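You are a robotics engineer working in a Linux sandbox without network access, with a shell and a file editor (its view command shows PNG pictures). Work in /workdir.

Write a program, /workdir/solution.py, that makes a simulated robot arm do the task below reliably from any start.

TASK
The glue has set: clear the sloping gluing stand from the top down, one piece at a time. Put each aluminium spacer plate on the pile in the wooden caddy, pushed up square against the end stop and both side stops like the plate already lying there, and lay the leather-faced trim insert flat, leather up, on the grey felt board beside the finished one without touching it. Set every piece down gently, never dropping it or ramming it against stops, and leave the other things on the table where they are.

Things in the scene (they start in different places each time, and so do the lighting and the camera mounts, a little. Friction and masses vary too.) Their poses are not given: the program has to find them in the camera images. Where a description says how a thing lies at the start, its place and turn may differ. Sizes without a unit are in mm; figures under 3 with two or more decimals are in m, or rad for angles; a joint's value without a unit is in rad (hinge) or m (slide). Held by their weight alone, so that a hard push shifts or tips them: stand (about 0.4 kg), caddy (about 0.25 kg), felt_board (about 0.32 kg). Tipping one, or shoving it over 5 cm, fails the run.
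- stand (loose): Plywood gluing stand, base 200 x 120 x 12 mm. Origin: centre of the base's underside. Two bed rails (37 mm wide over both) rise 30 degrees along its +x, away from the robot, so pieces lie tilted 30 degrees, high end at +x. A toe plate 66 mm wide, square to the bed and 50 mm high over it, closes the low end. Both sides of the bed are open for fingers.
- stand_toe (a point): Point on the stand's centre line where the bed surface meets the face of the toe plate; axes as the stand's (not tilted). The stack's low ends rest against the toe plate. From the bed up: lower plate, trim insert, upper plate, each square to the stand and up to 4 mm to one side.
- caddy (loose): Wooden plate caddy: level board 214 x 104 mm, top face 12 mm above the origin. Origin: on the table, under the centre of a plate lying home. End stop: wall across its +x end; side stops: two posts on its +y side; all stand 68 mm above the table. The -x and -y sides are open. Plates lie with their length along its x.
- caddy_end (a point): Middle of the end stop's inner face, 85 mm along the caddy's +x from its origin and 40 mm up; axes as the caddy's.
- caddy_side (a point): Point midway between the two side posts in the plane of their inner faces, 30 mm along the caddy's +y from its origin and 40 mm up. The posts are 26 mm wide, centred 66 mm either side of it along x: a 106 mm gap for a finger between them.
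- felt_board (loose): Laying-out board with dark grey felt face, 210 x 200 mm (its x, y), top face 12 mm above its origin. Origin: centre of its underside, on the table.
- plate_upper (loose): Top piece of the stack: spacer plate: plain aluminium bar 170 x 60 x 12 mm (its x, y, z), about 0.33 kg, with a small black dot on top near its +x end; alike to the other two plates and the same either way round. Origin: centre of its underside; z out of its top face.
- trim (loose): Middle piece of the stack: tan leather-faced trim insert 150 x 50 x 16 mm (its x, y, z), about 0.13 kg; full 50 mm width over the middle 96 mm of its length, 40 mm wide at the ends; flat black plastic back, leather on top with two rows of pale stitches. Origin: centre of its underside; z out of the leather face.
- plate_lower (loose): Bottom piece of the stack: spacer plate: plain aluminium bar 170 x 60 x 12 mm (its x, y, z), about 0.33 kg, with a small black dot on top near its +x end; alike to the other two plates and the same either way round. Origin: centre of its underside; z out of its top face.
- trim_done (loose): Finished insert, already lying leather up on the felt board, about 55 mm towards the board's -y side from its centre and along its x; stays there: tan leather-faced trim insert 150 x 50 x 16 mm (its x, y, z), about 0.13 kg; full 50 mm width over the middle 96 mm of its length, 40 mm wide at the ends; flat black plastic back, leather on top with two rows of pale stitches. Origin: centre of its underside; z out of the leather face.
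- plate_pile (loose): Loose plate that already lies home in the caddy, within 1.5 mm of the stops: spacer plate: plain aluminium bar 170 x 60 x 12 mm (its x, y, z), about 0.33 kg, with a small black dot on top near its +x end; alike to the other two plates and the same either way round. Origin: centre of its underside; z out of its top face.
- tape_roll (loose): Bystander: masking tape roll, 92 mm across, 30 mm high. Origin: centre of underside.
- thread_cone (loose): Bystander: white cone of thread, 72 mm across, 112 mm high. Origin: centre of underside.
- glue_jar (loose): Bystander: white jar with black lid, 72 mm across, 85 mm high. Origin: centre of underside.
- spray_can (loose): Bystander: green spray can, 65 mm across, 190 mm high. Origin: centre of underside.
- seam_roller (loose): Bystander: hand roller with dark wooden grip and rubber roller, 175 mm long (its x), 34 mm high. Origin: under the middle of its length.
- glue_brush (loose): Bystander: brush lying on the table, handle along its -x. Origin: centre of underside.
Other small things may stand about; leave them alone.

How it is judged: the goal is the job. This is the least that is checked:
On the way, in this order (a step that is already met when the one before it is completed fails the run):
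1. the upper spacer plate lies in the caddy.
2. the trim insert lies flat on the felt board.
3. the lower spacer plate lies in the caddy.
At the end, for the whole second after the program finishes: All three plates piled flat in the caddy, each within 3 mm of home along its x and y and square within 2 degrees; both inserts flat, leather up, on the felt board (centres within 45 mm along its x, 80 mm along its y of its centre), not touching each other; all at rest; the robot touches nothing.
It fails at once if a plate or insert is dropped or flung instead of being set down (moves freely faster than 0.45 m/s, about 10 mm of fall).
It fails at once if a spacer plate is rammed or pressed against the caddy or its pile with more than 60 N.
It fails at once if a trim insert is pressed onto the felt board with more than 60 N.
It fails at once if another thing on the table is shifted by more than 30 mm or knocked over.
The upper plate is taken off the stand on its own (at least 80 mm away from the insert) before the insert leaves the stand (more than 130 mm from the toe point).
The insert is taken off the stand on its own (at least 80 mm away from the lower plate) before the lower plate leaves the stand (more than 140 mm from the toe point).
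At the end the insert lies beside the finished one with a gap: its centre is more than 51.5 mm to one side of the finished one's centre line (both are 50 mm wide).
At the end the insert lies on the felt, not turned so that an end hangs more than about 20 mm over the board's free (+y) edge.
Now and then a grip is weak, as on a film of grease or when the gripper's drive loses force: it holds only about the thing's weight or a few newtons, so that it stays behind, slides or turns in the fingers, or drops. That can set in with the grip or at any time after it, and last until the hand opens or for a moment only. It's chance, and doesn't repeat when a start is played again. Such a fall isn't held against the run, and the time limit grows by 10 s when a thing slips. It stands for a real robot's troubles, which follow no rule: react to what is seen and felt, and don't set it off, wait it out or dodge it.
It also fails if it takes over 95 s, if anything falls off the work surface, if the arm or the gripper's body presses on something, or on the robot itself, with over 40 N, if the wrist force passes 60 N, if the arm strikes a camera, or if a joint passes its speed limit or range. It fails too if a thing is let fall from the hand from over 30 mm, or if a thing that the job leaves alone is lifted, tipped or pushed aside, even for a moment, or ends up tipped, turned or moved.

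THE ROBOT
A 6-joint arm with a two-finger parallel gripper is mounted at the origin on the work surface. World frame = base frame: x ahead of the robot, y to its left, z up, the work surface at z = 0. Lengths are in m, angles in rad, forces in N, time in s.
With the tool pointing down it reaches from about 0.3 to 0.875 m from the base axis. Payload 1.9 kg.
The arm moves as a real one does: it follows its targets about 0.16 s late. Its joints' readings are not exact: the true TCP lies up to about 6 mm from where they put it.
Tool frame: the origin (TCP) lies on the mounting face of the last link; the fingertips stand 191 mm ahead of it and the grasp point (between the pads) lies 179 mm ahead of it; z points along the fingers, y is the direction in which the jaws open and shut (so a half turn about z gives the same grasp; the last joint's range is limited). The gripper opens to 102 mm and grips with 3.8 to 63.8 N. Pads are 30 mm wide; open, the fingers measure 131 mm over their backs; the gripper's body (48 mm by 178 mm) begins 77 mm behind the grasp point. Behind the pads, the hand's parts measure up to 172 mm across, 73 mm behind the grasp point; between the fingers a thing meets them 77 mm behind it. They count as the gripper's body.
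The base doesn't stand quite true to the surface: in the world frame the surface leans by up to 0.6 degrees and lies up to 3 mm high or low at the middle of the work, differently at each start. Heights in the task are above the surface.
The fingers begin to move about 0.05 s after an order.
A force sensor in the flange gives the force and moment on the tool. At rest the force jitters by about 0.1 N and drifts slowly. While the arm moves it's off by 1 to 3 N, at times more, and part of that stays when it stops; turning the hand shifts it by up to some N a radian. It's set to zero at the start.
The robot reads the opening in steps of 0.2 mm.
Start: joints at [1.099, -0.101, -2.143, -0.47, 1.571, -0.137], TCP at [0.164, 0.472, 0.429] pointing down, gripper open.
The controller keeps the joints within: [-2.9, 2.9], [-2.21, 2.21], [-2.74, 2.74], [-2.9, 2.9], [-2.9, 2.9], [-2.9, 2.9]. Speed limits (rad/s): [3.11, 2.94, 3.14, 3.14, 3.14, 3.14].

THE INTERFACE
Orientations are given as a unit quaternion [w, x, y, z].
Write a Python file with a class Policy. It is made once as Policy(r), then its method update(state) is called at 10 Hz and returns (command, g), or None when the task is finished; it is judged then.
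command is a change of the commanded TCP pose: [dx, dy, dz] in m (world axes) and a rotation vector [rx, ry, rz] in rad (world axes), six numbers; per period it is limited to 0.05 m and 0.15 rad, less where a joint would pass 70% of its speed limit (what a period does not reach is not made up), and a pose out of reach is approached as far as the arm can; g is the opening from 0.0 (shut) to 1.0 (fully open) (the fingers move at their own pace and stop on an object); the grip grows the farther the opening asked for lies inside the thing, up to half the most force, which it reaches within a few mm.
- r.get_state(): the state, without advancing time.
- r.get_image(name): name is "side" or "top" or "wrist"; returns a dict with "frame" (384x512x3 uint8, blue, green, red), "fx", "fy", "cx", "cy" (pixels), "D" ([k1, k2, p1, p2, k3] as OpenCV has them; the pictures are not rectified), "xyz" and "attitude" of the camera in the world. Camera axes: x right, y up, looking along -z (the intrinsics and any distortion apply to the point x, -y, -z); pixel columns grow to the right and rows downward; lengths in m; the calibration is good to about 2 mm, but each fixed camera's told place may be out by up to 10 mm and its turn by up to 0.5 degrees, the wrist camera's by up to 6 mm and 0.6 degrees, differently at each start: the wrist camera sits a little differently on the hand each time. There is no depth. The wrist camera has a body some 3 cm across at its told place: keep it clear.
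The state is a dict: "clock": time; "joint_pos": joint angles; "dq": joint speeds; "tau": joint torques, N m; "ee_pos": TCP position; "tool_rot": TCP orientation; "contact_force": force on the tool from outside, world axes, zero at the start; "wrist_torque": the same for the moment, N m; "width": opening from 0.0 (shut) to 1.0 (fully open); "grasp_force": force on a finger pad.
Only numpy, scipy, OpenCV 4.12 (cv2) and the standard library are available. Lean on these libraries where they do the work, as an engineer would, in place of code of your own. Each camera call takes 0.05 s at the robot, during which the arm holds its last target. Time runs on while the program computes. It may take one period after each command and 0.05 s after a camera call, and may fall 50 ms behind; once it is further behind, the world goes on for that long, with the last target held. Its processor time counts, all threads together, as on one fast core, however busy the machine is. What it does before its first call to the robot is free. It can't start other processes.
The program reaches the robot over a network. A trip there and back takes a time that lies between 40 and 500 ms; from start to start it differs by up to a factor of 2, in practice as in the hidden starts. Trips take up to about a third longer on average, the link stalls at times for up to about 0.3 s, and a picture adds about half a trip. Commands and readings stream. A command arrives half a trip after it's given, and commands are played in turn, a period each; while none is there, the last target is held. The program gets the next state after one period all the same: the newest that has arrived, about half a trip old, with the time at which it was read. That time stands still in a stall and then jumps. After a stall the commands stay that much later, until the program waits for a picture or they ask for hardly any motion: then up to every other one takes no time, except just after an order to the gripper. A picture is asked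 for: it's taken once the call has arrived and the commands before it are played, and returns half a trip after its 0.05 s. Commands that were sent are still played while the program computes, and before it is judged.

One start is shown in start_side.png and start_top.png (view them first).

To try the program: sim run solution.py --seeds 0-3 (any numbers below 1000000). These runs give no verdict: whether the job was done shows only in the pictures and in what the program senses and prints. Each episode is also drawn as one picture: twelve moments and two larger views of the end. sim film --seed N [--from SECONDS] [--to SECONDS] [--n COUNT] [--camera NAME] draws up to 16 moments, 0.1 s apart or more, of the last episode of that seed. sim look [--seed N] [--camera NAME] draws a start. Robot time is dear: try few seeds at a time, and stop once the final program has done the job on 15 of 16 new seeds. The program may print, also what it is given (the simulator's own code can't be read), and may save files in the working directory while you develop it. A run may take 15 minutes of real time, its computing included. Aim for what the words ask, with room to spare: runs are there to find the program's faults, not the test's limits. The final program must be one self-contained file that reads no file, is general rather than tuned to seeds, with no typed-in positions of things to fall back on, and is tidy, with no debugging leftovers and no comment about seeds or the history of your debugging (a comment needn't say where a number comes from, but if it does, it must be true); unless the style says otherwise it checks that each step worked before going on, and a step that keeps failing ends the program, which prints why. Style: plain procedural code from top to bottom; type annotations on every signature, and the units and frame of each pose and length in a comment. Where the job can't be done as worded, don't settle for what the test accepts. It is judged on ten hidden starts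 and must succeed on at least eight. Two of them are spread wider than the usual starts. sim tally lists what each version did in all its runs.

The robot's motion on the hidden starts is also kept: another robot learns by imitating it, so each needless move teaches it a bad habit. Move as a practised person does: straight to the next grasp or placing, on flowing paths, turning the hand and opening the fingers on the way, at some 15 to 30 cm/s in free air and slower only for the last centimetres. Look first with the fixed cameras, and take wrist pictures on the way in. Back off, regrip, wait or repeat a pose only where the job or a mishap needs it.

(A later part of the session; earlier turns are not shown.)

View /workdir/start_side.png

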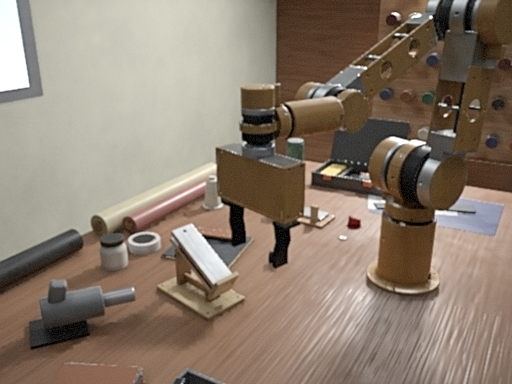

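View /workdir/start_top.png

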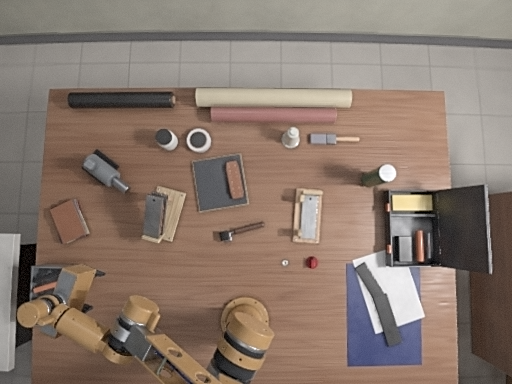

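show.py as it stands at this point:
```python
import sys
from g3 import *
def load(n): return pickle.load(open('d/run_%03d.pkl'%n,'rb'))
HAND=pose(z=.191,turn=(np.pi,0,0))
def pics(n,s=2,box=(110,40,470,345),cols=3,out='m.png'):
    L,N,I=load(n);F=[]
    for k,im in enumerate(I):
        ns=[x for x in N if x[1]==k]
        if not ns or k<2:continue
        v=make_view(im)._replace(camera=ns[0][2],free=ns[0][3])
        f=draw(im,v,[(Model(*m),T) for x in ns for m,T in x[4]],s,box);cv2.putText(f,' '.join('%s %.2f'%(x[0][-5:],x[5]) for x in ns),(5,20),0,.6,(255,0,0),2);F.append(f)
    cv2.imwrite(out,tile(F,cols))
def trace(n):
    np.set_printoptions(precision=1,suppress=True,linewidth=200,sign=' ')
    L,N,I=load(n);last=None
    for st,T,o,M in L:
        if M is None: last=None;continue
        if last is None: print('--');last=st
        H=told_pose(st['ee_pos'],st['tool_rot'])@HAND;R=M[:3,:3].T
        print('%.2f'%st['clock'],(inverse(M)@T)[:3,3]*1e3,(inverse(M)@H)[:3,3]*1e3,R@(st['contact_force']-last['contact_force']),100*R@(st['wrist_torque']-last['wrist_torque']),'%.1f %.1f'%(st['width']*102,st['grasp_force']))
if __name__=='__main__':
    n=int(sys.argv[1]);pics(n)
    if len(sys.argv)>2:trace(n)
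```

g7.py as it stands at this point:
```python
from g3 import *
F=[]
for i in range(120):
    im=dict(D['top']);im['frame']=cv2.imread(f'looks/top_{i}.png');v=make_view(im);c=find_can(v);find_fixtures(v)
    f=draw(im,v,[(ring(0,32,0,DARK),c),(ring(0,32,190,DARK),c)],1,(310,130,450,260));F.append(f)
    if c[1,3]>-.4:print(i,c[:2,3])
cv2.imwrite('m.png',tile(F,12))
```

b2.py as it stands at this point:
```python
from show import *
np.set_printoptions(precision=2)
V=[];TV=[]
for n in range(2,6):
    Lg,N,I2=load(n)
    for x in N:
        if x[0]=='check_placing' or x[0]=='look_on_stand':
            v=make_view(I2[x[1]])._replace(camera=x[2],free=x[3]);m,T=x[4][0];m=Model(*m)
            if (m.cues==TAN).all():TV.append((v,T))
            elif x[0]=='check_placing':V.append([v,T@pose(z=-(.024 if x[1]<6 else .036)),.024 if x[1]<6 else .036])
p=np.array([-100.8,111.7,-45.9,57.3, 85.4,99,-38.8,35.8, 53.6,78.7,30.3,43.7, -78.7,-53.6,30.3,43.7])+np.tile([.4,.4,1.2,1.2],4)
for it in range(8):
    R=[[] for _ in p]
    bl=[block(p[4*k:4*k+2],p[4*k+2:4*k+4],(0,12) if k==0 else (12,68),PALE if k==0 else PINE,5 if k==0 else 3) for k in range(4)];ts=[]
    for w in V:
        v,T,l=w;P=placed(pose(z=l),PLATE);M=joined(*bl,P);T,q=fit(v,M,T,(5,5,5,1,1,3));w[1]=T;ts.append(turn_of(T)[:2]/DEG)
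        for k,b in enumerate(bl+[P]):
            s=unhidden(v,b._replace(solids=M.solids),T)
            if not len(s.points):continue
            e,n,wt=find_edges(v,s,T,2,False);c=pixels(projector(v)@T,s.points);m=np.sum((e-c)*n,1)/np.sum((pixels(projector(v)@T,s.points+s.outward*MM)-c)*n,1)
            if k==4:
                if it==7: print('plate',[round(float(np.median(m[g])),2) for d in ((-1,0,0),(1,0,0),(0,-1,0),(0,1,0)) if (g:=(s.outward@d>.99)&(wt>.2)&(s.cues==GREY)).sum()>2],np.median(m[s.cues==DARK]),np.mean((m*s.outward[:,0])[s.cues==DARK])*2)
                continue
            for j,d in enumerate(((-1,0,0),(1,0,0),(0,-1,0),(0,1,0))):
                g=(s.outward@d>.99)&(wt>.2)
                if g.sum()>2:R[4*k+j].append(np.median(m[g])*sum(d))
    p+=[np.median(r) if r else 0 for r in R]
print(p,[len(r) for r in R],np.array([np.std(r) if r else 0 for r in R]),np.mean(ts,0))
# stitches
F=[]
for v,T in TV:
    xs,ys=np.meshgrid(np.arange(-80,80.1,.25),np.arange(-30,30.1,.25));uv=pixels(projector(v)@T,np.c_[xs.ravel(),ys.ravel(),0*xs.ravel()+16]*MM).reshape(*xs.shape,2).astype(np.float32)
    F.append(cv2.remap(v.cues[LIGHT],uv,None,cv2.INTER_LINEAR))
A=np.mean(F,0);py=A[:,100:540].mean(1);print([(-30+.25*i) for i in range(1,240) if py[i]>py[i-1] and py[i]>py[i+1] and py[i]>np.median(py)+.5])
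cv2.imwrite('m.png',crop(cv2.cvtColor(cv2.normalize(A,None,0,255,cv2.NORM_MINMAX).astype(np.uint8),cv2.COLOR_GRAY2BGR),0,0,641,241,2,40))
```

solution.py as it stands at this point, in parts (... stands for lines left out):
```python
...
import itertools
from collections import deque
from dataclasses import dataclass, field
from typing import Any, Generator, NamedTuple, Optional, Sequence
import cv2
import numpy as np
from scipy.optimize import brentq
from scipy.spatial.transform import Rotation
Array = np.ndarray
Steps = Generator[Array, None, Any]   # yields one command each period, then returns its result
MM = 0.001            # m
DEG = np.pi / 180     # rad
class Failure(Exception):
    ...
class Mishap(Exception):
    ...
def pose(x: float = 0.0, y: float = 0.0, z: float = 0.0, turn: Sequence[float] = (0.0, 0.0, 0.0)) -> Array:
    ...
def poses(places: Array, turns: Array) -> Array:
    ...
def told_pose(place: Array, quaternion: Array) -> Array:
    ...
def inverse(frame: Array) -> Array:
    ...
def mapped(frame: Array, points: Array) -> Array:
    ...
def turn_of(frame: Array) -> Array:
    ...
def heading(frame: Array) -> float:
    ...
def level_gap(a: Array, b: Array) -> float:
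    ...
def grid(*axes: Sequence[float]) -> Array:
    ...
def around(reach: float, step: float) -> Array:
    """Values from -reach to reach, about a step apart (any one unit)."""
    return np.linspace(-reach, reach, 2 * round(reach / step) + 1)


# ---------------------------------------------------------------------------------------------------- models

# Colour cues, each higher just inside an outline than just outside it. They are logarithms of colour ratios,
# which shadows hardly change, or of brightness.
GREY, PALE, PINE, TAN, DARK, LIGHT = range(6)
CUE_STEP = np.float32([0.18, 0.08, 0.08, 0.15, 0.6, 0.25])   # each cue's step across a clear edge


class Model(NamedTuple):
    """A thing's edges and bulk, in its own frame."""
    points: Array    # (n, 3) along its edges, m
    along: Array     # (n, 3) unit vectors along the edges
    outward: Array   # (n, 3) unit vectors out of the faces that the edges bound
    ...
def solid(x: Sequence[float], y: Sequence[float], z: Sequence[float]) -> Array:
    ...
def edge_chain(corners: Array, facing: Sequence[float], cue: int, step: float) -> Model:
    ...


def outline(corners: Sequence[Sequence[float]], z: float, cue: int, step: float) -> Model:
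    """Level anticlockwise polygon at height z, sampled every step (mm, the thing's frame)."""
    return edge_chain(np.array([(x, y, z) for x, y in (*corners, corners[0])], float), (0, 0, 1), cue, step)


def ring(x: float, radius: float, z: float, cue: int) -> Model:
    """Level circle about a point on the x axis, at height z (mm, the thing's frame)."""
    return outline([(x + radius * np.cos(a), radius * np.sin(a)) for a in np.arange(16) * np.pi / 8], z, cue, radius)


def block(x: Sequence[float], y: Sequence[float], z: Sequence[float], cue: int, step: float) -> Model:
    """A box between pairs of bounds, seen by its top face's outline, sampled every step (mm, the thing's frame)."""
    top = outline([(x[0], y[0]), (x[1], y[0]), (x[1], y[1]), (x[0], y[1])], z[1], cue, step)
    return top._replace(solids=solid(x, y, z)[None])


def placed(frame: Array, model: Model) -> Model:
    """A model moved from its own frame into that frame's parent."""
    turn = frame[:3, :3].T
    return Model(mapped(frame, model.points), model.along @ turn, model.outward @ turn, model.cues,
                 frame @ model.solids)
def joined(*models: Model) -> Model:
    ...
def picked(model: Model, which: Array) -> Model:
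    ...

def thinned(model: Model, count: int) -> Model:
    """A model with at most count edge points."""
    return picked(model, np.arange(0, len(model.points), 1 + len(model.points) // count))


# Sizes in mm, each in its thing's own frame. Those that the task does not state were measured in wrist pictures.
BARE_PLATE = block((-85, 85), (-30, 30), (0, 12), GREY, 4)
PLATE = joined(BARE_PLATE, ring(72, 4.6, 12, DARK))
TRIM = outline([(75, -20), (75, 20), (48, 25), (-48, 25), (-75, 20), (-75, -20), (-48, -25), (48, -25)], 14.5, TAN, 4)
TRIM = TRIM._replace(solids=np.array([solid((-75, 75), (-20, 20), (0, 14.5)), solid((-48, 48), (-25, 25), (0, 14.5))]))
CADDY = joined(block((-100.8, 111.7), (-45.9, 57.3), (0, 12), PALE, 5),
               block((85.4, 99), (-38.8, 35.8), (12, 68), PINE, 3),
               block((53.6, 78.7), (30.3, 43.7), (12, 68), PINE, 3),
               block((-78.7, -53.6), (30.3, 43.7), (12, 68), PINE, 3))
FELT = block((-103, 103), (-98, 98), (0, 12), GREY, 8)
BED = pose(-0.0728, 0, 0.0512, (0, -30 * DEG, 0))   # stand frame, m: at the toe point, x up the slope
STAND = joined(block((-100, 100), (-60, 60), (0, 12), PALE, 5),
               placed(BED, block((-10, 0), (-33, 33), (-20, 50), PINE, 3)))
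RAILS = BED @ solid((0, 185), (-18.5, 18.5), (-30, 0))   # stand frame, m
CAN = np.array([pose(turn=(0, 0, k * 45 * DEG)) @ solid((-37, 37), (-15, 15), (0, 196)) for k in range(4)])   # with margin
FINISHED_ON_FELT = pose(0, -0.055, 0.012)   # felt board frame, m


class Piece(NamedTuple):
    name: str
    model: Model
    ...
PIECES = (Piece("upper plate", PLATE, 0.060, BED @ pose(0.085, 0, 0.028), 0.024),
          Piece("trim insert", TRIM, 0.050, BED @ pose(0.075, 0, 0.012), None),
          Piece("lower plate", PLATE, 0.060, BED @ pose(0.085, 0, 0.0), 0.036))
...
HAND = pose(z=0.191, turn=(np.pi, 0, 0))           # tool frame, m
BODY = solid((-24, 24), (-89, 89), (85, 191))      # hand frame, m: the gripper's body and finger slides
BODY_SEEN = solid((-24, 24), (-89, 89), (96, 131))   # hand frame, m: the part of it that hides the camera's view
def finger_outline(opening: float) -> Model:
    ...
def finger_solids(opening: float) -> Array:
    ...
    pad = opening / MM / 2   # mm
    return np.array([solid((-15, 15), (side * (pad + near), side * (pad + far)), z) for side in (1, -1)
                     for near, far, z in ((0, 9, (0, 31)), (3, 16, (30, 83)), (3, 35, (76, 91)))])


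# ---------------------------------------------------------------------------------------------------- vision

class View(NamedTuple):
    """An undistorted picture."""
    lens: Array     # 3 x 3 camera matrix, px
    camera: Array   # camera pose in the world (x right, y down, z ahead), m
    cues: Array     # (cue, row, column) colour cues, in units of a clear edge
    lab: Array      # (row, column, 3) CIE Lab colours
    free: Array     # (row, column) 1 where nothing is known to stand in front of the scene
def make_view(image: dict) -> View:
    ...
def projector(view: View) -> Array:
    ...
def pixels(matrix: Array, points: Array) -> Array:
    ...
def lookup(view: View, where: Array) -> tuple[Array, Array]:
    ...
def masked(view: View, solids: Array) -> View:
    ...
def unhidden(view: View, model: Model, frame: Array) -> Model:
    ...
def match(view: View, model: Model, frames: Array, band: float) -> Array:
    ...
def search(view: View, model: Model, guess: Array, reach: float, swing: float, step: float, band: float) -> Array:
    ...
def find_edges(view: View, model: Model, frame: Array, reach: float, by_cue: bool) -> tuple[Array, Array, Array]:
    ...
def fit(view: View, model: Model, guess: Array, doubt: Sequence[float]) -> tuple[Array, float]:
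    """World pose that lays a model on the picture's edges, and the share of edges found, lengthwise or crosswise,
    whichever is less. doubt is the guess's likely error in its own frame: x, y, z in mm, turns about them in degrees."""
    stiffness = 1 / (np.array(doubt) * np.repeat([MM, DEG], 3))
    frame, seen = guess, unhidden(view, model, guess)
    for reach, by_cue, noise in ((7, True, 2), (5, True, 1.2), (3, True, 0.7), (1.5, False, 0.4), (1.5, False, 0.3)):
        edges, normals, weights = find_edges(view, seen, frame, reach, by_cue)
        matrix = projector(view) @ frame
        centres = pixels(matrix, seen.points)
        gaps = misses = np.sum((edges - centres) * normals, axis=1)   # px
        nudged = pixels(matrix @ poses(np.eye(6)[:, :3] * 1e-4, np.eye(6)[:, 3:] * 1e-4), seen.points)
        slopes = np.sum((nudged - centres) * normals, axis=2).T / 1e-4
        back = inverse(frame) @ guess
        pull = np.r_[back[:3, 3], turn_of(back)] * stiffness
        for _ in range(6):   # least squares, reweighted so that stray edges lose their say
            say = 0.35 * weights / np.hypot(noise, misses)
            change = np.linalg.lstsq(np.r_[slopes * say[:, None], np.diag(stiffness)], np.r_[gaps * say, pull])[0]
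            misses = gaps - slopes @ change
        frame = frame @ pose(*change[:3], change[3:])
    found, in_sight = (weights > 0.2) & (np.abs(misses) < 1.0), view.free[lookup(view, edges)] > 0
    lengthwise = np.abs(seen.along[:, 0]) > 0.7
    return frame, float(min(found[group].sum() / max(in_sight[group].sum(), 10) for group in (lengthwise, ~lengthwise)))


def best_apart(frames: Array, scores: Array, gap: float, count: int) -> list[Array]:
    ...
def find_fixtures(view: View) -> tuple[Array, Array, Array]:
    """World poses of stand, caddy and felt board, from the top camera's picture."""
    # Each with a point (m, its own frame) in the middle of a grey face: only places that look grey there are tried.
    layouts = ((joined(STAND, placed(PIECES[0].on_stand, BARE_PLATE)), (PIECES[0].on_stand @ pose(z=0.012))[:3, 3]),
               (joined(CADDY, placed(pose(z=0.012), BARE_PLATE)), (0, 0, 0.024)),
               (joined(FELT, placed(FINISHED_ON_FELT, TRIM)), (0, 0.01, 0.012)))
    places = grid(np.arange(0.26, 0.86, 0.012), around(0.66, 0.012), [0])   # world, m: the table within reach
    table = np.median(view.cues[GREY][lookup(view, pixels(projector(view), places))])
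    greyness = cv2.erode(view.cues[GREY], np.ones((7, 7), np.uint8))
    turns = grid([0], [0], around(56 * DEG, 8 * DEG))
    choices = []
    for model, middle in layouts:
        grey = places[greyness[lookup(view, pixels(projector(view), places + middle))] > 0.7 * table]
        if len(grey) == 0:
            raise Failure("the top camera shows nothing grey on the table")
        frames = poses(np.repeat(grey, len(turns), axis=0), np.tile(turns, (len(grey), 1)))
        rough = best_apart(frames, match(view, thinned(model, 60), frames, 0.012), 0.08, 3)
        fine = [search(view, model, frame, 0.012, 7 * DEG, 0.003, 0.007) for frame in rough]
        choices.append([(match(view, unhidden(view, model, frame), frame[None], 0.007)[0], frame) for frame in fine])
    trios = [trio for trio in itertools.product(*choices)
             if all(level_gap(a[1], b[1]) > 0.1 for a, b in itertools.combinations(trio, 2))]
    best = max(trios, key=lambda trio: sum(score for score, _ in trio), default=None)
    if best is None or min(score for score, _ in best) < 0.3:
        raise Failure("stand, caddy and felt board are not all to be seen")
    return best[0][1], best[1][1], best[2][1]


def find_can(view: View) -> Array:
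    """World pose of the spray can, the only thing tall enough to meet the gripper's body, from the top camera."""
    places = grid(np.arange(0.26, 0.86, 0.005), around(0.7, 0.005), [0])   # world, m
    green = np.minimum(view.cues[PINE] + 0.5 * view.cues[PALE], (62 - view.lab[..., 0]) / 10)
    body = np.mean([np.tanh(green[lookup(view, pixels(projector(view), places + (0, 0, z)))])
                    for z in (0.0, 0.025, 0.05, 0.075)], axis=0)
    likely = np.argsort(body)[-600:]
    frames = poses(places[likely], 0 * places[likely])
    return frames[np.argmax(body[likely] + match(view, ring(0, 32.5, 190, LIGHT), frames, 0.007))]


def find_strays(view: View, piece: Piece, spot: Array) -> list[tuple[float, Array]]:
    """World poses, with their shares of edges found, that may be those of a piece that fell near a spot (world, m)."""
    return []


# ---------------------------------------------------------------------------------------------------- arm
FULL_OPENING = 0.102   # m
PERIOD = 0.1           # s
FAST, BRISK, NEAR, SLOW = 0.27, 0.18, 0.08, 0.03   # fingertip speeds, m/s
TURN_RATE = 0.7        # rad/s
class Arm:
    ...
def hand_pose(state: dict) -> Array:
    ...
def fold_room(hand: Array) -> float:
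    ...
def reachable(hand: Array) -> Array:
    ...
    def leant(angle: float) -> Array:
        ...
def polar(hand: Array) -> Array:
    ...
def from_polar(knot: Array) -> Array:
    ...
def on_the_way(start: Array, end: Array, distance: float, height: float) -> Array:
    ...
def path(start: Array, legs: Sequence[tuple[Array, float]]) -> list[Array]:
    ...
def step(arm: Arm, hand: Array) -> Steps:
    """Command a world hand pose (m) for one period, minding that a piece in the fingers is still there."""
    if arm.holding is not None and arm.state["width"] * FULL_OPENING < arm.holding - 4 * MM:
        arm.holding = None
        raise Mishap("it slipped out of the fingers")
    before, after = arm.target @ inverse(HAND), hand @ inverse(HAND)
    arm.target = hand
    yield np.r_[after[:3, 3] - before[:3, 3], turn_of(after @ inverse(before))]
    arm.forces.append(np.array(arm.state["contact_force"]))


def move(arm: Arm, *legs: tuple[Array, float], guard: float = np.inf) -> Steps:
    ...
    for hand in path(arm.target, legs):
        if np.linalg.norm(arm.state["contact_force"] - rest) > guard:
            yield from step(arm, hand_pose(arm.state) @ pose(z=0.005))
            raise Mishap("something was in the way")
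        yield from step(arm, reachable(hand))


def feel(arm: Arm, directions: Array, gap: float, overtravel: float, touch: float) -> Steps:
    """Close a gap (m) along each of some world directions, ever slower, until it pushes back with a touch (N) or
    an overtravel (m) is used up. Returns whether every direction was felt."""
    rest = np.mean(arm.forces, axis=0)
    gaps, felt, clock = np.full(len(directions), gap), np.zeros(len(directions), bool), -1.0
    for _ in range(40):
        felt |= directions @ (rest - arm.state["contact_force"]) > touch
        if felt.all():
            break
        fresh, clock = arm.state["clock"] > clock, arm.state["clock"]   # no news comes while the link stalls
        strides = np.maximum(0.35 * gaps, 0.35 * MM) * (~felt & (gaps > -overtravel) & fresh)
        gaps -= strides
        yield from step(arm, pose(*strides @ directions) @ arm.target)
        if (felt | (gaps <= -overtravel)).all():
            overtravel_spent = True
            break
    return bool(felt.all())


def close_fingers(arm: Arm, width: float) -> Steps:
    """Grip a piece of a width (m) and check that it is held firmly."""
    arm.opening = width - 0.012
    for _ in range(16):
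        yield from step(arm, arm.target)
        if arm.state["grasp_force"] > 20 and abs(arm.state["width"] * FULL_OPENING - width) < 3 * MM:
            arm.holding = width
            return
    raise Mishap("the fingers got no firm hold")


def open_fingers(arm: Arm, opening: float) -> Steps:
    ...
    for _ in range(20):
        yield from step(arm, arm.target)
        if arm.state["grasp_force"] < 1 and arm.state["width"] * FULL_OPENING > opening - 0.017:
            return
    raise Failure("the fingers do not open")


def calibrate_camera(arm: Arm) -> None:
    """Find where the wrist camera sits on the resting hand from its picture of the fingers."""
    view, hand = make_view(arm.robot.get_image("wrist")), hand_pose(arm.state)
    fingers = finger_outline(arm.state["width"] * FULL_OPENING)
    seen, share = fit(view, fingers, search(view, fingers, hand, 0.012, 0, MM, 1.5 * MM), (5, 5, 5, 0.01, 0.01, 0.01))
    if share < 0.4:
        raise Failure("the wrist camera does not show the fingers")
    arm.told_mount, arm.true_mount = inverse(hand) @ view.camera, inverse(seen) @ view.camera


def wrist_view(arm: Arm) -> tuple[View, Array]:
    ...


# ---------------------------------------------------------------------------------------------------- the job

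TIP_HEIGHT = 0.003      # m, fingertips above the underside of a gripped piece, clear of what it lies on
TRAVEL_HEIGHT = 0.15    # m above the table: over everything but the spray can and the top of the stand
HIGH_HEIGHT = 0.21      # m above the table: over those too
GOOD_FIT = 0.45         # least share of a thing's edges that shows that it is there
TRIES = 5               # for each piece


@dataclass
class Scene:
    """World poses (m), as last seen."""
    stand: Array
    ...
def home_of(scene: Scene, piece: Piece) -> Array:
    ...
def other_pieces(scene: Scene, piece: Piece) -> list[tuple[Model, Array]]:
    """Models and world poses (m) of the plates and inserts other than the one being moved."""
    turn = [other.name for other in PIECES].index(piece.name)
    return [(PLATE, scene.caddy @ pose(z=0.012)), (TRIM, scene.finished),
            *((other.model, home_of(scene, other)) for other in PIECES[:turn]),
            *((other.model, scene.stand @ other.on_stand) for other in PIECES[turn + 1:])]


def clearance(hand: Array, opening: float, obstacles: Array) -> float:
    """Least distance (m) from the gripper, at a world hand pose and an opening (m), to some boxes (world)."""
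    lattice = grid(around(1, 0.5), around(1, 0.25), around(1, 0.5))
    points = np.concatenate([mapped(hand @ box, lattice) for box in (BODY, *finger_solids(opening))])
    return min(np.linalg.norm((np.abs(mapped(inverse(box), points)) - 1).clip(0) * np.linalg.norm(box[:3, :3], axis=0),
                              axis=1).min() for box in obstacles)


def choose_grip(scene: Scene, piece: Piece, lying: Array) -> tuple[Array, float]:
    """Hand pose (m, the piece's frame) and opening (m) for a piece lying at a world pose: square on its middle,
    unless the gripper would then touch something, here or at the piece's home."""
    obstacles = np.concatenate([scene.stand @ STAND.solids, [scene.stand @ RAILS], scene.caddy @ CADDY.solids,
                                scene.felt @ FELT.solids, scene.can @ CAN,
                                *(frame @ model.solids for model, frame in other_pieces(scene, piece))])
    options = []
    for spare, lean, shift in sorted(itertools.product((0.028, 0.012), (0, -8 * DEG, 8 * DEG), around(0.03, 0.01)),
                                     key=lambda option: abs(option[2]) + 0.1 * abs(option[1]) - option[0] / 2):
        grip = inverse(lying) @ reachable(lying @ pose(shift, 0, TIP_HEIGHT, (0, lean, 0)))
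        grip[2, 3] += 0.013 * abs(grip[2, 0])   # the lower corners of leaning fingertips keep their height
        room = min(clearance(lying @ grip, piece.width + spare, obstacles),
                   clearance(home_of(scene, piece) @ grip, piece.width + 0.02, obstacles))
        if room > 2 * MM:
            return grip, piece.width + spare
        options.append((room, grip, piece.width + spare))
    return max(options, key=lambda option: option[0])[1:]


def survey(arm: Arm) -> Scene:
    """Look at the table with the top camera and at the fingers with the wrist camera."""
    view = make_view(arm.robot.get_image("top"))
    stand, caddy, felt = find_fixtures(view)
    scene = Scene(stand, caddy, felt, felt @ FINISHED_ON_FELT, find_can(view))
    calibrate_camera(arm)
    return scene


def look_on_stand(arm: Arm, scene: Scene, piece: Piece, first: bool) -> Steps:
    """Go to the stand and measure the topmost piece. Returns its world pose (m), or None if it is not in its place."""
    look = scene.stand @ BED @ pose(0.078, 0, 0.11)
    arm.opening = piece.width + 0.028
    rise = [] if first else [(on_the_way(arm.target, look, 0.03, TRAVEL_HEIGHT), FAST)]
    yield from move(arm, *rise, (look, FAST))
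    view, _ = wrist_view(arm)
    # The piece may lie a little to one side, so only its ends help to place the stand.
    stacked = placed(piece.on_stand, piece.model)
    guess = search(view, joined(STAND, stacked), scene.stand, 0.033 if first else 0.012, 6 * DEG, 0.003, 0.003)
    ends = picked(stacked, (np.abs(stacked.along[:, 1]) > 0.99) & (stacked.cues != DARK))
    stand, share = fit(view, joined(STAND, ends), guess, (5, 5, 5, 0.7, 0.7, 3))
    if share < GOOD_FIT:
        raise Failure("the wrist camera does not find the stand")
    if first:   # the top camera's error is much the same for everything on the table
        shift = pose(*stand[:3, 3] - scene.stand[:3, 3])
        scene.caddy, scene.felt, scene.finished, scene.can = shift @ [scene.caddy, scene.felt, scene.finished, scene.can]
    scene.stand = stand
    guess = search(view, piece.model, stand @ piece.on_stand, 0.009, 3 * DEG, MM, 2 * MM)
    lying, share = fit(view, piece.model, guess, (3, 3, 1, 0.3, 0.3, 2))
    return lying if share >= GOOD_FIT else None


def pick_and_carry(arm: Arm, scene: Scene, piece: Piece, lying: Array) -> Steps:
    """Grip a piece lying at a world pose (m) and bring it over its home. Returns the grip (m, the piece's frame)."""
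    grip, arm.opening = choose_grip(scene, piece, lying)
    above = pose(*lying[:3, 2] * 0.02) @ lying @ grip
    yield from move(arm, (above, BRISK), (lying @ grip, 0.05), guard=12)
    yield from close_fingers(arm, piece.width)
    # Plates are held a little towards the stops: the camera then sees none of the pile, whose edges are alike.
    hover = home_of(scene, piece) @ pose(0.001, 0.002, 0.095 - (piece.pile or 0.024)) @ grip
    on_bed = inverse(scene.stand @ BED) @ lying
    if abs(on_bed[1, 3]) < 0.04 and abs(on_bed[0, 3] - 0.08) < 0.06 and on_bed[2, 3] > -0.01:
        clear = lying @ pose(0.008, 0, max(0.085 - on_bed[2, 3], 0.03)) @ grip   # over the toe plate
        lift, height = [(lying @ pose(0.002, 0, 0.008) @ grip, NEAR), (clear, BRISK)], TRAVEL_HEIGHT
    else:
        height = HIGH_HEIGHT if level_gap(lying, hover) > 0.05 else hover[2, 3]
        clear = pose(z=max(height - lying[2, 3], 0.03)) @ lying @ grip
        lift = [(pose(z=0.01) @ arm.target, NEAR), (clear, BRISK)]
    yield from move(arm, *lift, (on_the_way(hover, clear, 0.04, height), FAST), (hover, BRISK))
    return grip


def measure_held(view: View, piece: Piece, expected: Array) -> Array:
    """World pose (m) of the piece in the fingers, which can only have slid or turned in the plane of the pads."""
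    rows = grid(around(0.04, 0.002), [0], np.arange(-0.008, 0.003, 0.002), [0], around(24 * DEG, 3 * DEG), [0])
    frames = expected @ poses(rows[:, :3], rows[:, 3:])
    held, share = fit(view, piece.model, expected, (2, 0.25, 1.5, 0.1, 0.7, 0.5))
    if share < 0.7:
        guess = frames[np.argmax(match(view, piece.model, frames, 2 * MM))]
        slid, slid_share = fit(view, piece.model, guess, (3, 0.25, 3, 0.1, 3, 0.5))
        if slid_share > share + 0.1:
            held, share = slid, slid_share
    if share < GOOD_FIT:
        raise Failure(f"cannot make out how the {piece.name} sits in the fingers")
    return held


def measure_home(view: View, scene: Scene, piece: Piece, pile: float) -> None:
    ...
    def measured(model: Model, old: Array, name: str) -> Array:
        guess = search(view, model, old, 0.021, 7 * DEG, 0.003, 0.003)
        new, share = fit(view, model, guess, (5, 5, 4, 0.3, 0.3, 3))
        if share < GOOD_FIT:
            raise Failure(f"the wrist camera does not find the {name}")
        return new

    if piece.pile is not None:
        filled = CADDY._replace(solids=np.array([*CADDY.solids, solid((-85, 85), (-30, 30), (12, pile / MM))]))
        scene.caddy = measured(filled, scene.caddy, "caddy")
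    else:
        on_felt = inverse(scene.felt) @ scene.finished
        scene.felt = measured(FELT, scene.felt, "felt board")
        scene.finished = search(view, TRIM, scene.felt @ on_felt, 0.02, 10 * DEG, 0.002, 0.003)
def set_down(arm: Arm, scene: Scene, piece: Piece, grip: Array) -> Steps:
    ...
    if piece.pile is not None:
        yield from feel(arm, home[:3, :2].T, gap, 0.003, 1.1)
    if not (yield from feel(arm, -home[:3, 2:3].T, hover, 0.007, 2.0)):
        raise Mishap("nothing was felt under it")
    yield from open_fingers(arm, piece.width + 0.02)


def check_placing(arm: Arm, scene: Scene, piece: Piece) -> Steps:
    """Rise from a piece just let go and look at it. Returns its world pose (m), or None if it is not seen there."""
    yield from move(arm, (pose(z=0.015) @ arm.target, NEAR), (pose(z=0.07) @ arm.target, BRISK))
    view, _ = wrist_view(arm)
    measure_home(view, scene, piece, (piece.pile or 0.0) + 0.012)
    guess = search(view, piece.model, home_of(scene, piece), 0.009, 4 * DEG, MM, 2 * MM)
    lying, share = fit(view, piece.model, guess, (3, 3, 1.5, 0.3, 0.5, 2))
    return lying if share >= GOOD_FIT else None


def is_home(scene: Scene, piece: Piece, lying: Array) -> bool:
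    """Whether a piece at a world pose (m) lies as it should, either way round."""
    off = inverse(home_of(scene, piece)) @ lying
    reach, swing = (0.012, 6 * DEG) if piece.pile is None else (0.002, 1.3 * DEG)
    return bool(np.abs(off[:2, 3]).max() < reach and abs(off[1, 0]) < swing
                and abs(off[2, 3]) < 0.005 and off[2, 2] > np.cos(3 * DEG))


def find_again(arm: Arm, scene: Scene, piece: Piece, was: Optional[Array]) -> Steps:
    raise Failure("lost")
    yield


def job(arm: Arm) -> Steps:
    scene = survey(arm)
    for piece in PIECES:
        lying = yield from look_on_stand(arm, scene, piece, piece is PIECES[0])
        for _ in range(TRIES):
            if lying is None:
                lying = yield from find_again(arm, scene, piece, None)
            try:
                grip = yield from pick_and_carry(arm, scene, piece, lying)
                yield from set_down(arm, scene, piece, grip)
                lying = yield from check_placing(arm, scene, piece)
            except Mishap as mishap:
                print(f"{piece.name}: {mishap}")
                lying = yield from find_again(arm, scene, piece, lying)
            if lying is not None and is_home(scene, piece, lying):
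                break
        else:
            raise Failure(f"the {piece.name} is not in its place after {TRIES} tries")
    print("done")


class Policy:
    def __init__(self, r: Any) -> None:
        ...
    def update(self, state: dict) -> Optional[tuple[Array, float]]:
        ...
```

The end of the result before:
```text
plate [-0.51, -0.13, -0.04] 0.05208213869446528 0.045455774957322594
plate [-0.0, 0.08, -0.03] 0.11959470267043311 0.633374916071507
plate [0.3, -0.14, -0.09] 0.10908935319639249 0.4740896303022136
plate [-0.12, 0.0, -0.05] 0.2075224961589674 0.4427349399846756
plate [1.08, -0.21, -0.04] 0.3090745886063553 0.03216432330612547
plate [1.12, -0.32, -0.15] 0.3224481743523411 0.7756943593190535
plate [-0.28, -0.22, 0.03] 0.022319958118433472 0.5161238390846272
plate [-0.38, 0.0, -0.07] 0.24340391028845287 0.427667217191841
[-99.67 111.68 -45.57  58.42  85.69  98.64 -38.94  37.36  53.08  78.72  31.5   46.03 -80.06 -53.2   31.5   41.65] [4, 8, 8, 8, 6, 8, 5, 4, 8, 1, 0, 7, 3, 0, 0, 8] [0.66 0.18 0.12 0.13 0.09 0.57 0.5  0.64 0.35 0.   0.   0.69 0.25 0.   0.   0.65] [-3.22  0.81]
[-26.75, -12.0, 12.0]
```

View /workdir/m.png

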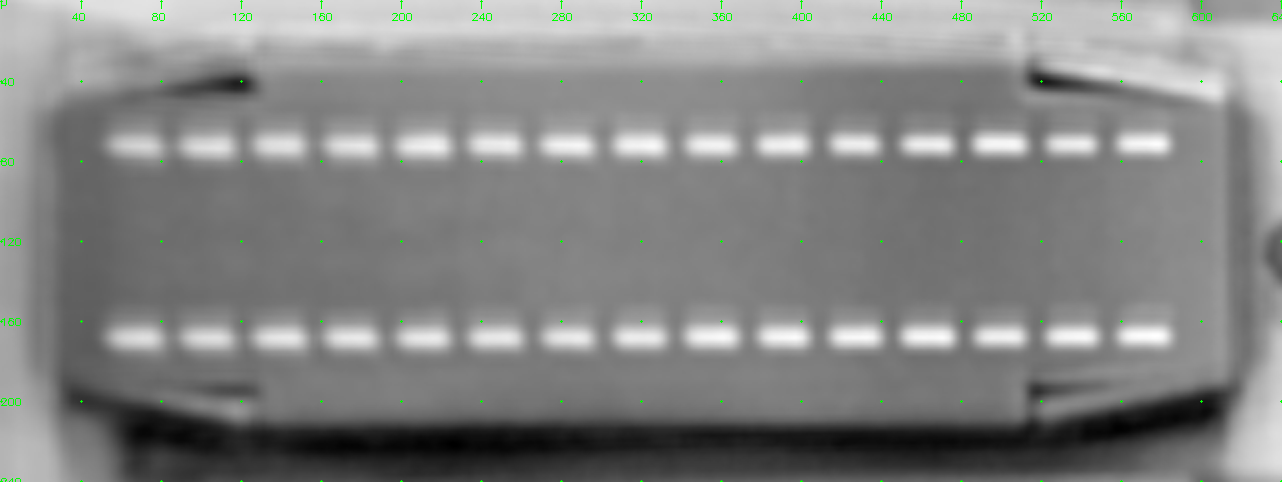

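```bash
cd /workdir; sed -i 's/T,q=fit(v,M,T,(5,5,5,1,1,3))/T,q=fit(v,M,pose(*T[:3,3],(0,0,heading(T))),(5,5,5,.15,.3,3))/; s/range(8):/range(12):/; s/it==7/it==11/' b2.py; python3 b2.py
```

```text
plate [0.13, 0.0, -0.02] 0.05083428823442197 0.2675448728684482
plate [0.29, 0.11] -0.09734724859659509 0.750599469742473
plate [0.06, -0.15, -0.11] 0.08101456782045528 0.5472634241223607
plate [-0.07, -0.04, -0.01] 0.09127048361394804 0.5310214037271679
plate [0.03, -0.87, 0.11] 0.09035168197907609 0.951715829147367
plate [0.06, -0.78, 0.0] 0.20280834255014785 1.097846748178883
plate [-0.01, -0.02, -0.13] 0.07051614535624971 0.48564282991223684
plate [-0.71, -0.03] -0.010698124605361774 0.6633137491533634
[-101.91  111.32  -46.97   56.1    85.76   98.84  -38.38   35.04   53.86   79.62   31.5    43.2   -78.73  -53.2    31.5    42.66] [7, 8, 8, 8, 8, 8, 8, 8, 8, 1, 0, 8, 3, 0, 0, 8] [0.59 0.33 0.54 0.37 0.11 0.43 0.51 0.27 0.34 0.   0.   0.12 0.78 0.   0.   0.39] [-0.04  0.06]
[-26.75, -12.0, 12.0]
```

```bash
cd /workdir; python3 - <<'E'
s=open('solution.py').read()
def rep(a,b,cnt=1):
    global s
    assert s.count(a)>=1,a
    s=s.replace(a,b)
def cut(a,b,new):
    global s
    i=s.index(a);j=s.index(b,i);s=s[:i]+new+s[j:]
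rep("outward: Array   # (n, 3) unit vectors out of the faces that the edges bound","outward: Array   # (n, 3) vectors out of the faces that the edges bound: of unit length, less for tiny faces")
cut("def ring(","def block(",'''def ring(x: float, radius: float, z: float, cue: int) -> Model:
    """Level circle about a point on the x axis, at height z (mm, the thing's frame)."""
    return outline([(x + radius * np.cos(a), radius * np.sin(a)) for a in np.arange(16) * np.pi / 8], z, cue, radius)


def rectangle(x: Sequence[float], y: Sequence[float], z: float, cue: int, step: float) -> Model:
    """Level rectangle between pairs of bounds at height z, sampled every step (mm, the thing's frame)."""
    return outline([(x[0], y[0]), (x[1], y[0]), (x[1], y[1]), (x[0], y[1])], z, cue, step)


''')
rep('''    top = outline([(x[0], y[0]), (x[1], y[0]), (x[1], y[1]), (x[0], y[1])], z[1], cue, step)
    return top._replace(solids=solid(x, y, z)[None])''','''    return rectangle(x, y, z[1], cue, step)._replace(solids=solid(x, y, z)[None])''')
rep('''    """A model with at most count edge points."""
    return picked(model, np.arange(0, len(model.points), 1 + len(model.points) // count))''','''    """A model with at most count edge points."""
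    return picked(model, np.unique(np.linspace(0, len(model.points) - 1, count).astype(int)))''')
cut("BARE_PLATE = ","FELT = ",'''BARE_PLATE = block((-85, 85), (-30, 30), (0, 12), GREY, 4)
PLATE = joined(BARE_PLATE, ring(72.7, 4.7, 12, DARK))
STRAY_PLATE = joined(BARE_PLATE, rectangle((-85, 85), (-30, 30), 12, LIGHT, 4))   # any way round, also on grey felt
BARE_TRIM = outline([(75, -20), (75, 20), (48, 25), (-48, 25), (-75, 20), (-75, -20), (-48, -25), (48, -25)],
                    14.5, TAN, 4)._replace(solids=solid((-72, 72), (-24, 24), (0, 14))[None])
STITCHES = joined(*(rectangle((x - 3.1, x + 3.1), (y - 1.1, y + 1.1), 16, LIGHT, 6)
                    for x, y in grid(around(63, 9), (-12, 12))))
TRIM = joined(BARE_TRIM, STITCHES._replace(outward=0.45 * STITCHES.outward))
STITCH_ROWS = joined(*(rectangle((-66, 66), (y - 6, y + 6), 16, LIGHT, 11) for y in (-12, 12)))   # seen from afar
CADDY = joined(block((-101.7, 111.4), (-47, 56.2), (0, 12), PALE, 5),
               block((85.6, 98.8), (-38.4, 35), (12, 68), PINE, 3),
               block((53.6, 78.7), (30.3, 43.1), (12, 68), PINE, 3),
               block((-78.7, -53.6), (30.3, 43.1), (12, 68), PINE, 3))
''')
rep("placed(FINISHED_ON_FELT, TRIM)","placed(FINISHED_ON_FELT, BARE_TRIM)")
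rep("search(view, TRIM, scene.felt @ on_felt","search(view, BARE_TRIM, scene.felt @ on_felt")
rep("(stacked.cues != DARK))","np.isin(stacked.cues, (GREY, TAN)))")
rep("0.033 if first else 0.012","0.033 if first else 0.021")
rep('''    found, in_sight = (weights > 0.2) & (np.abs(misses) < 1.0), view.free[lookup(view, edges)] > 0
''','''    cue_edges, _, cue_weights = find_edges(view, seen, frame, 3, True)
    cue_misses = np.linalg.norm(cue_edges - pixels(projector(view) @ frame, seen.points), axis=1)
    found = (weights > 0.2) & (np.abs(misses) < 1.0) | (cue_weights > 0.3) & (cue_misses < 1.8)
    in_sight = view.free[lookup(view, edges)] > 0
''')
rep("(5, 5, 5, 0.01, 0.01, 0.01)","(5, 5, 5, 0.01, 0.01, 0.4)")
rep("if share < 0.4:","if share < GOOD_FIT:")
rep("GOOD_FIT = 0.45         # least share of a thing's edges that shows that it is there\n","")
rep("class View(NamedTuple):","GOOD_FIT = 0.45    # least share of a thing's edges that shows it to be where it is expected\nSURE_FIT = 0.7     # the same for a thing that may lie anywhere\n\n\nclass View(NamedTuple):")
rep("match(view, ring(0, 32.5, 190, LIGHT), frames, 0.007))]","match(view, lid, frames, 0.007))]")
rep("    likely = np.argsort(body)[-600:]\n","    likely, lid = np.argsort(body)[-1500:], joined(ring(0, 32.5, 190, LIGHT), ring(0, 32.5, 190, GREY))\n")
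cut("def find_strays","# ------",'''def fit_stray(view: View, model: Model, guess: Array, reach: float) -> tuple[Array, float]:
    """World pose of a piece that lies within a reach (m) of a guess, maybe tilted, and the share of its edges found."""
    rows = grid([0], [0], around(0.012, 0.006), around(10 * DEG, 10 * DEG), around(18 * DEG, 6 * DEG), [0])
    frames = search(view, model, guess, reach, 8 * DEG, 0.002, 0.003) @ poses(rows[:, :3], rows[:, 3:])
    fits = []
    for start in (frames[len(frames) // 2], frames[np.argmax(match(view, model, frames, 0.002))]):
        for _ in range(2):
            start, share = fit(view, model, search(view, model, start, 0.005, 0, MM, 0.002), (5, 5, 10, 5, 8, 4))
        fits.append((start, share))
    return max(fits, key=lambda result: result[1])


def find_strays(view: View, piece: Piece, planes: Sequence[Array]) -> list[tuple[Array, float]]:
    """World poses, with their shares of edges found, of things like a piece that lie about in the x-y planes of
    some world poses (m), near their origins."""
    if piece.pile is None:   # leather is much the colour of the table, so the insert is told by its stitches
        cues = view.cues.copy()
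        stitches = cv2.morphologyEx(cues[LIGHT], cv2.MORPH_TOPHAT, np.ones((5, 5), np.uint8))
        cues[LIGHT] = cv2.blur(cv2.dilate(stitches, np.ones((3, 3), np.uint8)), (5, 5))
        rough_view, rough_model = view._replace(cues=cues), STITCH_ROWS
        promise = cv2.blur(cues[LIGHT].clip(0, 1.5) * (view.cues[TAN] > 0.7), (25, 25))
    else:
        rough_view, rough_model = view, thinned(STRAY_PLATE, 56)
        grey = (view.cues[GREY] > -1.1) & (view.free > 0)
        promise = cv2.blur(np.float32(grey) * view.lab[..., 0].clip(0, 65), (31, 31))
    turns = grid([0], [0], np.arange(-90, 90, 5) * DEG)
    found = []
    for plane in planes:
        places = grid(around(0.2, 0.005), around(0.25, 0.005), [0])   # the plane's frame, m
        where = lookup(view, pixels(projector(view) @ plane, places))
        places = places[np.argsort(promise[where] * view.free[where])[-900:]]
        frames = plane @ poses(np.repeat(places, len(turns), axis=0), np.tile(turns, (len(places), 1)))
        found += [(match(rough_view, rough_model, frame[None], 0.006)[0], frame)
                  for frame in best_apart(frames, match(rough_view, rough_model, frames, 0.006), 0.04, 3)]
    found.sort(key=lambda result: -result[0])
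    return [fit_stray(view, piece.model, frame, 0.008) for _, frame in found[:8]]


''')
rep('''    if arm.holding is not None and arm.state["width"] * FULL_OPENING < arm.holding - 4 * MM:''','''    gap = arm.state["width"] * FULL_OPENING   # m
    if arm.holding is not None and gap < arm.holding - 4 * MM and arm.state["grasp_force"] < 1:''')
cut("def feel(","def close_fingers",'''def feel(arm: Arm, directions: Array, gap: float, overtravel: float, touch: float) -> Steps:
    """Close a gap (m) along each of some world directions, ever slower, until it pushes back with a touch (N) or
    an overtravel (m) is used up. Returns whether every direction was felt."""
    rest = np.mean(arm.forces, axis=0)
    gaps, felt = np.full(len(directions), gap), np.zeros(len(directions), bool)
    clock, waited = -1.0, 0
    while waited < 4:   # periods that the arm and the news of it lag behind
        felt |= directions @ (rest - arm.state["contact_force"]) > touch
        if felt.all():
            return True
        going = ~felt & (gaps > -overtravel)
        fresh, clock = arm.state["clock"] > clock, arm.state["clock"]   # no news comes while the link stalls
        strides = np.maximum(0.35 * gaps, 0.35 * MM) * going * fresh    # m
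        gaps -= strides
        waited += not going.any()
        yield from step(arm, pose(*strides @ directions) @ arm.target)
    return False


''')
cut("def clearance(","def choose_grip",'''def clearance(scene: Scene, piece: Piece, hand: Array, opening: float) -> float:
    """Least distance (m) from the gripper, at a world hand pose and an opening (m), to all known things but a piece."""
    obstacles = np.concatenate([scene.stand @ STAND.solids, [scene.stand @ RAILS], scene.caddy @ CADDY.solids,
                                scene.felt @ FELT.solids, scene.can @ CAN,
                                *(frame @ model.solids for model, frame in other_pieces(scene, piece))])
    lattice = grid(around(1, 1), around(1, 0.25), around(1, 0.5))
    points = np.concatenate([mapped(hand @ box, lattice) for box in (BODY, *finger_solids(opening))])
    outside = [(np.abs(mapped(inverse(box), points)) - 1).clip(0) * np.linalg.norm(box[:3, :3], axis=0)
               for box in obstacles]
    return float(np.linalg.norm(outside, axis=2).min())


''')
cut("    obstacles = np.concatenate([scene.stand @ STAND.solids, [scene.stand @ RAILS], scene.caddy @ CADDY.solids,\n                                scene.felt @ FELT.solids, scene.can @ CAN,\n                                *(frame @ model.solids for model, frame in other_pieces(scene, piece))])\n    options","    options = []","")
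rep("clearance(lying @ grip, piece.width + spare, obstacles)","clearance(scene, piece, lying @ grip, piece.width + spare)")
rep("clearance(home_of(scene, piece) @ grip, piece.width + 0.02, obstacles)","clearance(scene, piece, home_of(scene, piece) @ grip, piece.width + 0.02)")
rep("def pick_and_carry(",'''def over_home(scene: Scene, piece: Piece) -> Array:
    """World pose (m) at which a carried piece is measured against its home. A plate is held a little towards
    the stops, where it hides the pile, whose edges look just like its own."""
    return home_of(scene, piece) @ pose(0.001, 0.002, 0.095 - (piece.pile or 0.024))


def pick_and_carry(''')
cut("    # Plates are held a little","    on_bed =","    hover = over_home(scene, piece) @ grip\n")
rep("else hover[2, 3]\n","else 0.12\n")
rep("around(24 * DEG, 3 * DEG)","around(36 * DEG, 3 * DEG)")
rep("    if share < 0.7:\n","    if share < SURE_FIT:\n")
rep('raise Failure(f"cannot make out how the {piece.name} sits in the fingers")','raise Mishap("the camera cannot make out how it sits in the fingers")')
rep("    frames = expected @ poses(rows[:, :3], rows[:, 3:])\n    held, share = fit(view, piece.model, expected, (2, 0.25, 1.5, 0.1, 0.7, 0.5))\n    if share < SURE_FIT:\n","    frames = expected @ poses(rows[:, :3], rows[:, 3:])\n    held, share = fit(view, piece.model, expected, (2, 0.25, 1.5, 0.1, 0.7, 0.5))\n    if share < SURE_FIT:\n")
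cut("def find_again(","class Policy",'''def is_other_piece(scene: Scene, piece: Piece, found: Array) -> bool:
    """Whether what was found at a world pose (m) is one of the pieces that look like the one being moved."""
    alike = [inverse(frame) @ found for model, frame in other_pieces(scene, piece)
             if (model is TRIM) == (piece.pile is None)]
    return any(np.hypot(*off[:2, 3]) < 0.025 and off[2, 3] < 0.006 and abs(off[1, 0]) < 0.2 for off in alike)


def facing_out(lying: Array) -> Array:
    """A piece's world pose (m), turned end for end if its x axis points towards the base."""
    return lying if lying[:2, 0] @ lying[:2, 3] > 0 else lying @ pose(turn=(0, 0, np.pi))


def look_from(arm: Arm, scene: Scene, piece: Piece, hand: Array) -> Steps:
    """Take the empty hand to a world pose (m), or as near over it as there is room. Returns its picture."""
    while clearance(scene, piece, reachable(hand), FULL_OPENING) < 0.02:
        hand = pose(z=0.02) @ hand
    far = level_gap(arm.target, hand) > 0.06 or abs((inverse(arm.target) @ hand)[1, 0]) > 0.3
    height = HIGH_HEIGHT if far else min(hand[2, 3], arm.target[2, 3] + 0.04)
    legs = [(pose(z=max(height - arm.target[2, 3], 0)) @ arm.target, BRISK)]
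    yield from move(arm, *legs, (on_the_way(hand, arm.target, 0.03, height), FAST), (hand, BRISK))
    return wrist_view(arm)[0]


def look_closely(arm: Arm, scene: Scene, piece: Piece, guess: Array) -> Steps:
    """World pose (m) of the piece if it lies close to a guessed one, else None."""
    guess = facing_out(guess)
    view = yield from look_from(arm, scene, piece, guess @ pose(-0.007, 0, 0.10))
    lying, share = fit_stray(view, piece.model, guess, 0.016)
    return lying if share >= SURE_FIT and not is_other_piece(scene, piece, lying) else None


def find_again(arm: Arm, scene: Scene, piece: Piece, last_seen: Array) -> Steps:
    """Find a piece that is neither in the fingers nor where it should be. Returns its world pose (m)."""
    spot = hand_pose(arm.state)
    yield from open_fingers(arm, piece.width + 0.028)
    for guess in (last_seen, home_of(scene, piece)):
        if level_gap(spot, guess) < 0.07:
            lying = yield from look_closely(arm, scene, piece, guess)
            if lying is not None:
                return lying
            break
    arm.opening = FULL_OPENING
    radius, azimuth = polar(spot)[:2]
    for outwards, sideways in ((0, 0), (-0.1, 0.3), (-0.1, -0.3), (0.1, 0)):   # m, rad
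        bearing = azimuth + sideways
        centre = from_polar(np.array([np.clip(radius + outwards, 0.42, 0.72), bearing, 0, bearing, 0, 0]))
        view = yield from look_from(arm, scene, piece, centre @ pose(-0.02, 0, 0.25))
        planes = [centre @ pose(z=z) for z in (0.004, 0.03, 0.06)] + [scene.stand @ piece.on_stand]
        strays = [(frame, share) for frame, share in find_strays(view, piece, planes)
                  if share >= 0.55 and frame[2, 2] > 0.6 and not is_other_piece(scene, piece, frame)]
        if strays:
            lying = yield from look_closely(arm, scene, piece, max(strays, key=lambda stray: stray[1])[0])
            if lying is not None:
                return lying
    raise Failure(f"the {piece.name} is not to be found lying face up")


def put_away(arm: Arm, scene: Scene, piece: Piece, lying: Optional[Array]) -> Steps:
    """Bring a piece home from the world pose (m) at which it lies, or None if that is not known."""
    last_seen, grip = scene.stand @ piece.on_stand, np.eye(4)
    for _ in range(TRIES):
        try:
            if arm.holding is not None:
                yield from move(arm, (over_home(scene, piece) @ grip, NEAR))
            else:
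                if lying is None:
                    piece = piece._replace(model=TRIM if piece.pile is None else STRAY_PLATE)
                    lying = yield from find_again(arm, scene, piece, last_seen)
                    if is_home(scene, piece, lying):
                        return
                last_seen = lying
                grip = yield from pick_and_carry(arm, scene, piece, lying)
            yield from set_down(arm, scene, piece, grip)
            lying = yield from check_placing(arm, scene, piece)
            if lying is not None and is_home(scene, piece, lying):
                return
            print(f"{piece.name}: it does not lie as it should")
        except Mishap as mishap:
            print(f"{piece.name}: {mishap}")
            lying = None
    raise Failure(f"the {piece.name} is not in its place after {TRIES} tries")


def job(arm: Arm) -> Steps:
    scene = survey(arm)
    for piece in PIECES:
        lying = yield from look_on_stand(arm, scene, piece, first=piece is PIECES[0])
        yield from put_away(arm, scene, piece, lying)
    print("done: the stand is clear")


''')
open('solution.py','w').write(s)
E
cat > replay.py <<'E'
# refit logged pictures with the current models
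from show import *
np.set_printoptions(precision=1)
for n in map(int,sys.argv[1:]):
    L,N,I=load(n);out=[];prev=None
    for x in N:
        v=make_view(I[x[1]])._replace(camera=x[2],free=x[3]);m,T=x[4][0];m=Model(*m)
        if x[0]=='calibrate_camera':
            H=hand_pose(L[0][0]);T2,q=fit(v,m,T,(5,5,5,.01,.01,.4));out.append('cal %.2f %s'%(q,turn_of(inverse(H)@T2)/DEG));continue
        if (m.cues==TAN).all():m=TRIM
        elif (m.cues==PINE).any() and x[0]=='measured':m=CADDY._replace(solids=m.solids)
        elif len(m.points)==len(PLATE.points):m=PLATE
        T2,q=fit(v,m,T,(2,.25,1.5,.1,.7,.5) if 'held' in x[0] else (3,3,1.5,.3,.3,2))
        s='%s %.2f'%(x[0][-5:],q)
        if m is TRIM:s+=str((inverse(T)@T2)[:3,3]*1e3)
        if x[0]=='check_placing' and m is PLATE:s+=' REL'+str((inverse(prev)@T2)[:3,3]*1e3)
        prev=T2;out.append(s)
    print(n,' | '.join(out))
E
python3 replay.py 2 3 4 5; python3 g7.py
```

```text
2 cal 0.94 [0.  0.  0.1] | stand 0.96 | stand 0.95 | _held 1.00 | sured 1.00 | sured 0.98 | acing 1.00 REL[-0.6  0.6 23.5] | stand 0.90 | stand 0.97[-0.  -0.2 -0.1] | _held 1.00[-0.3  0.   0.3] | sured 1.00 | sured 1.00 | acing 0.93[-0.2 -0.2 -0.1] | stand 0.93 | stand 0.98 | _held 1.00 | sured 1.00 | sured 0.95 | acing 0.95 REL[ 0.6  0.1 34.6]
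3 cal 0.96 [-0.   0.  -0.7] | stand 0.98 | stand 0.84 | _held 0.96 | sured 0.86 | sured 0.96 | acing 1.00 REL[-0.2  0.2 23.2] | stand 0.88 | stand 0.99[-0.1  0.1 -0.3] | _held 1.00[-0.1 -0.1  0.1] | sured 0.96 | sured 1.00 | acing 0.92[-0.1 -0.2  0.2] | stand 1.00 | stand 0.99 | _held 0.96 | sured 0.86 | sured 0.97 | acing 1.00 REL[ 0.   0.2 35.9]
4 cal 0.96 [0.  0.  0.2] | stand 0.98 | stand 0.97 | _held 1.00 | sured 0.88 | sured 0.95 | acing 1.00 REL[-0.4  0.1 24.2] | stand 0.90 | stand 1.00[-0.2 -0.3  0.1] | _held 0.95[ 0.  -0.   1.1] | _held 0.96[-0.1  0.1 -0.2] | sured 1.00 | sured 1.00 | acing 0.99[-0.4 -0.  -0.1] | stand 0.98 | stand 1.00 | _held 1.00 | _held 1.00 | sured 0.90 | sured 0.97 | acing 0.99 REL[ 0.3  0.1 36.6]
5 cal 0.93 [-0.   0.  -0.2] | stand 1.00 | stand 0.87 | _held 1.00 | _held 1.00 | sured 0.76 | sured 0.82 | acing 1.00 REL[ 0.4  0.2 21.8] | stand 0.90 | stand 0.99[-0.1  1.  -0.9] | _held 1.00[-0.1 -0.  -0.8] | _held 0.52[ 0.1 -0.  -0.7] | sured 0.92 | sured 0.98 | acing 0.99[ 0.  -2.5  0.1] | stand 1.00 | stand 0.77 | _held 1.00 | sured 0.89 | sured 0.81 | acing 1.00 REL[ 0.4  0.  33.7]
```

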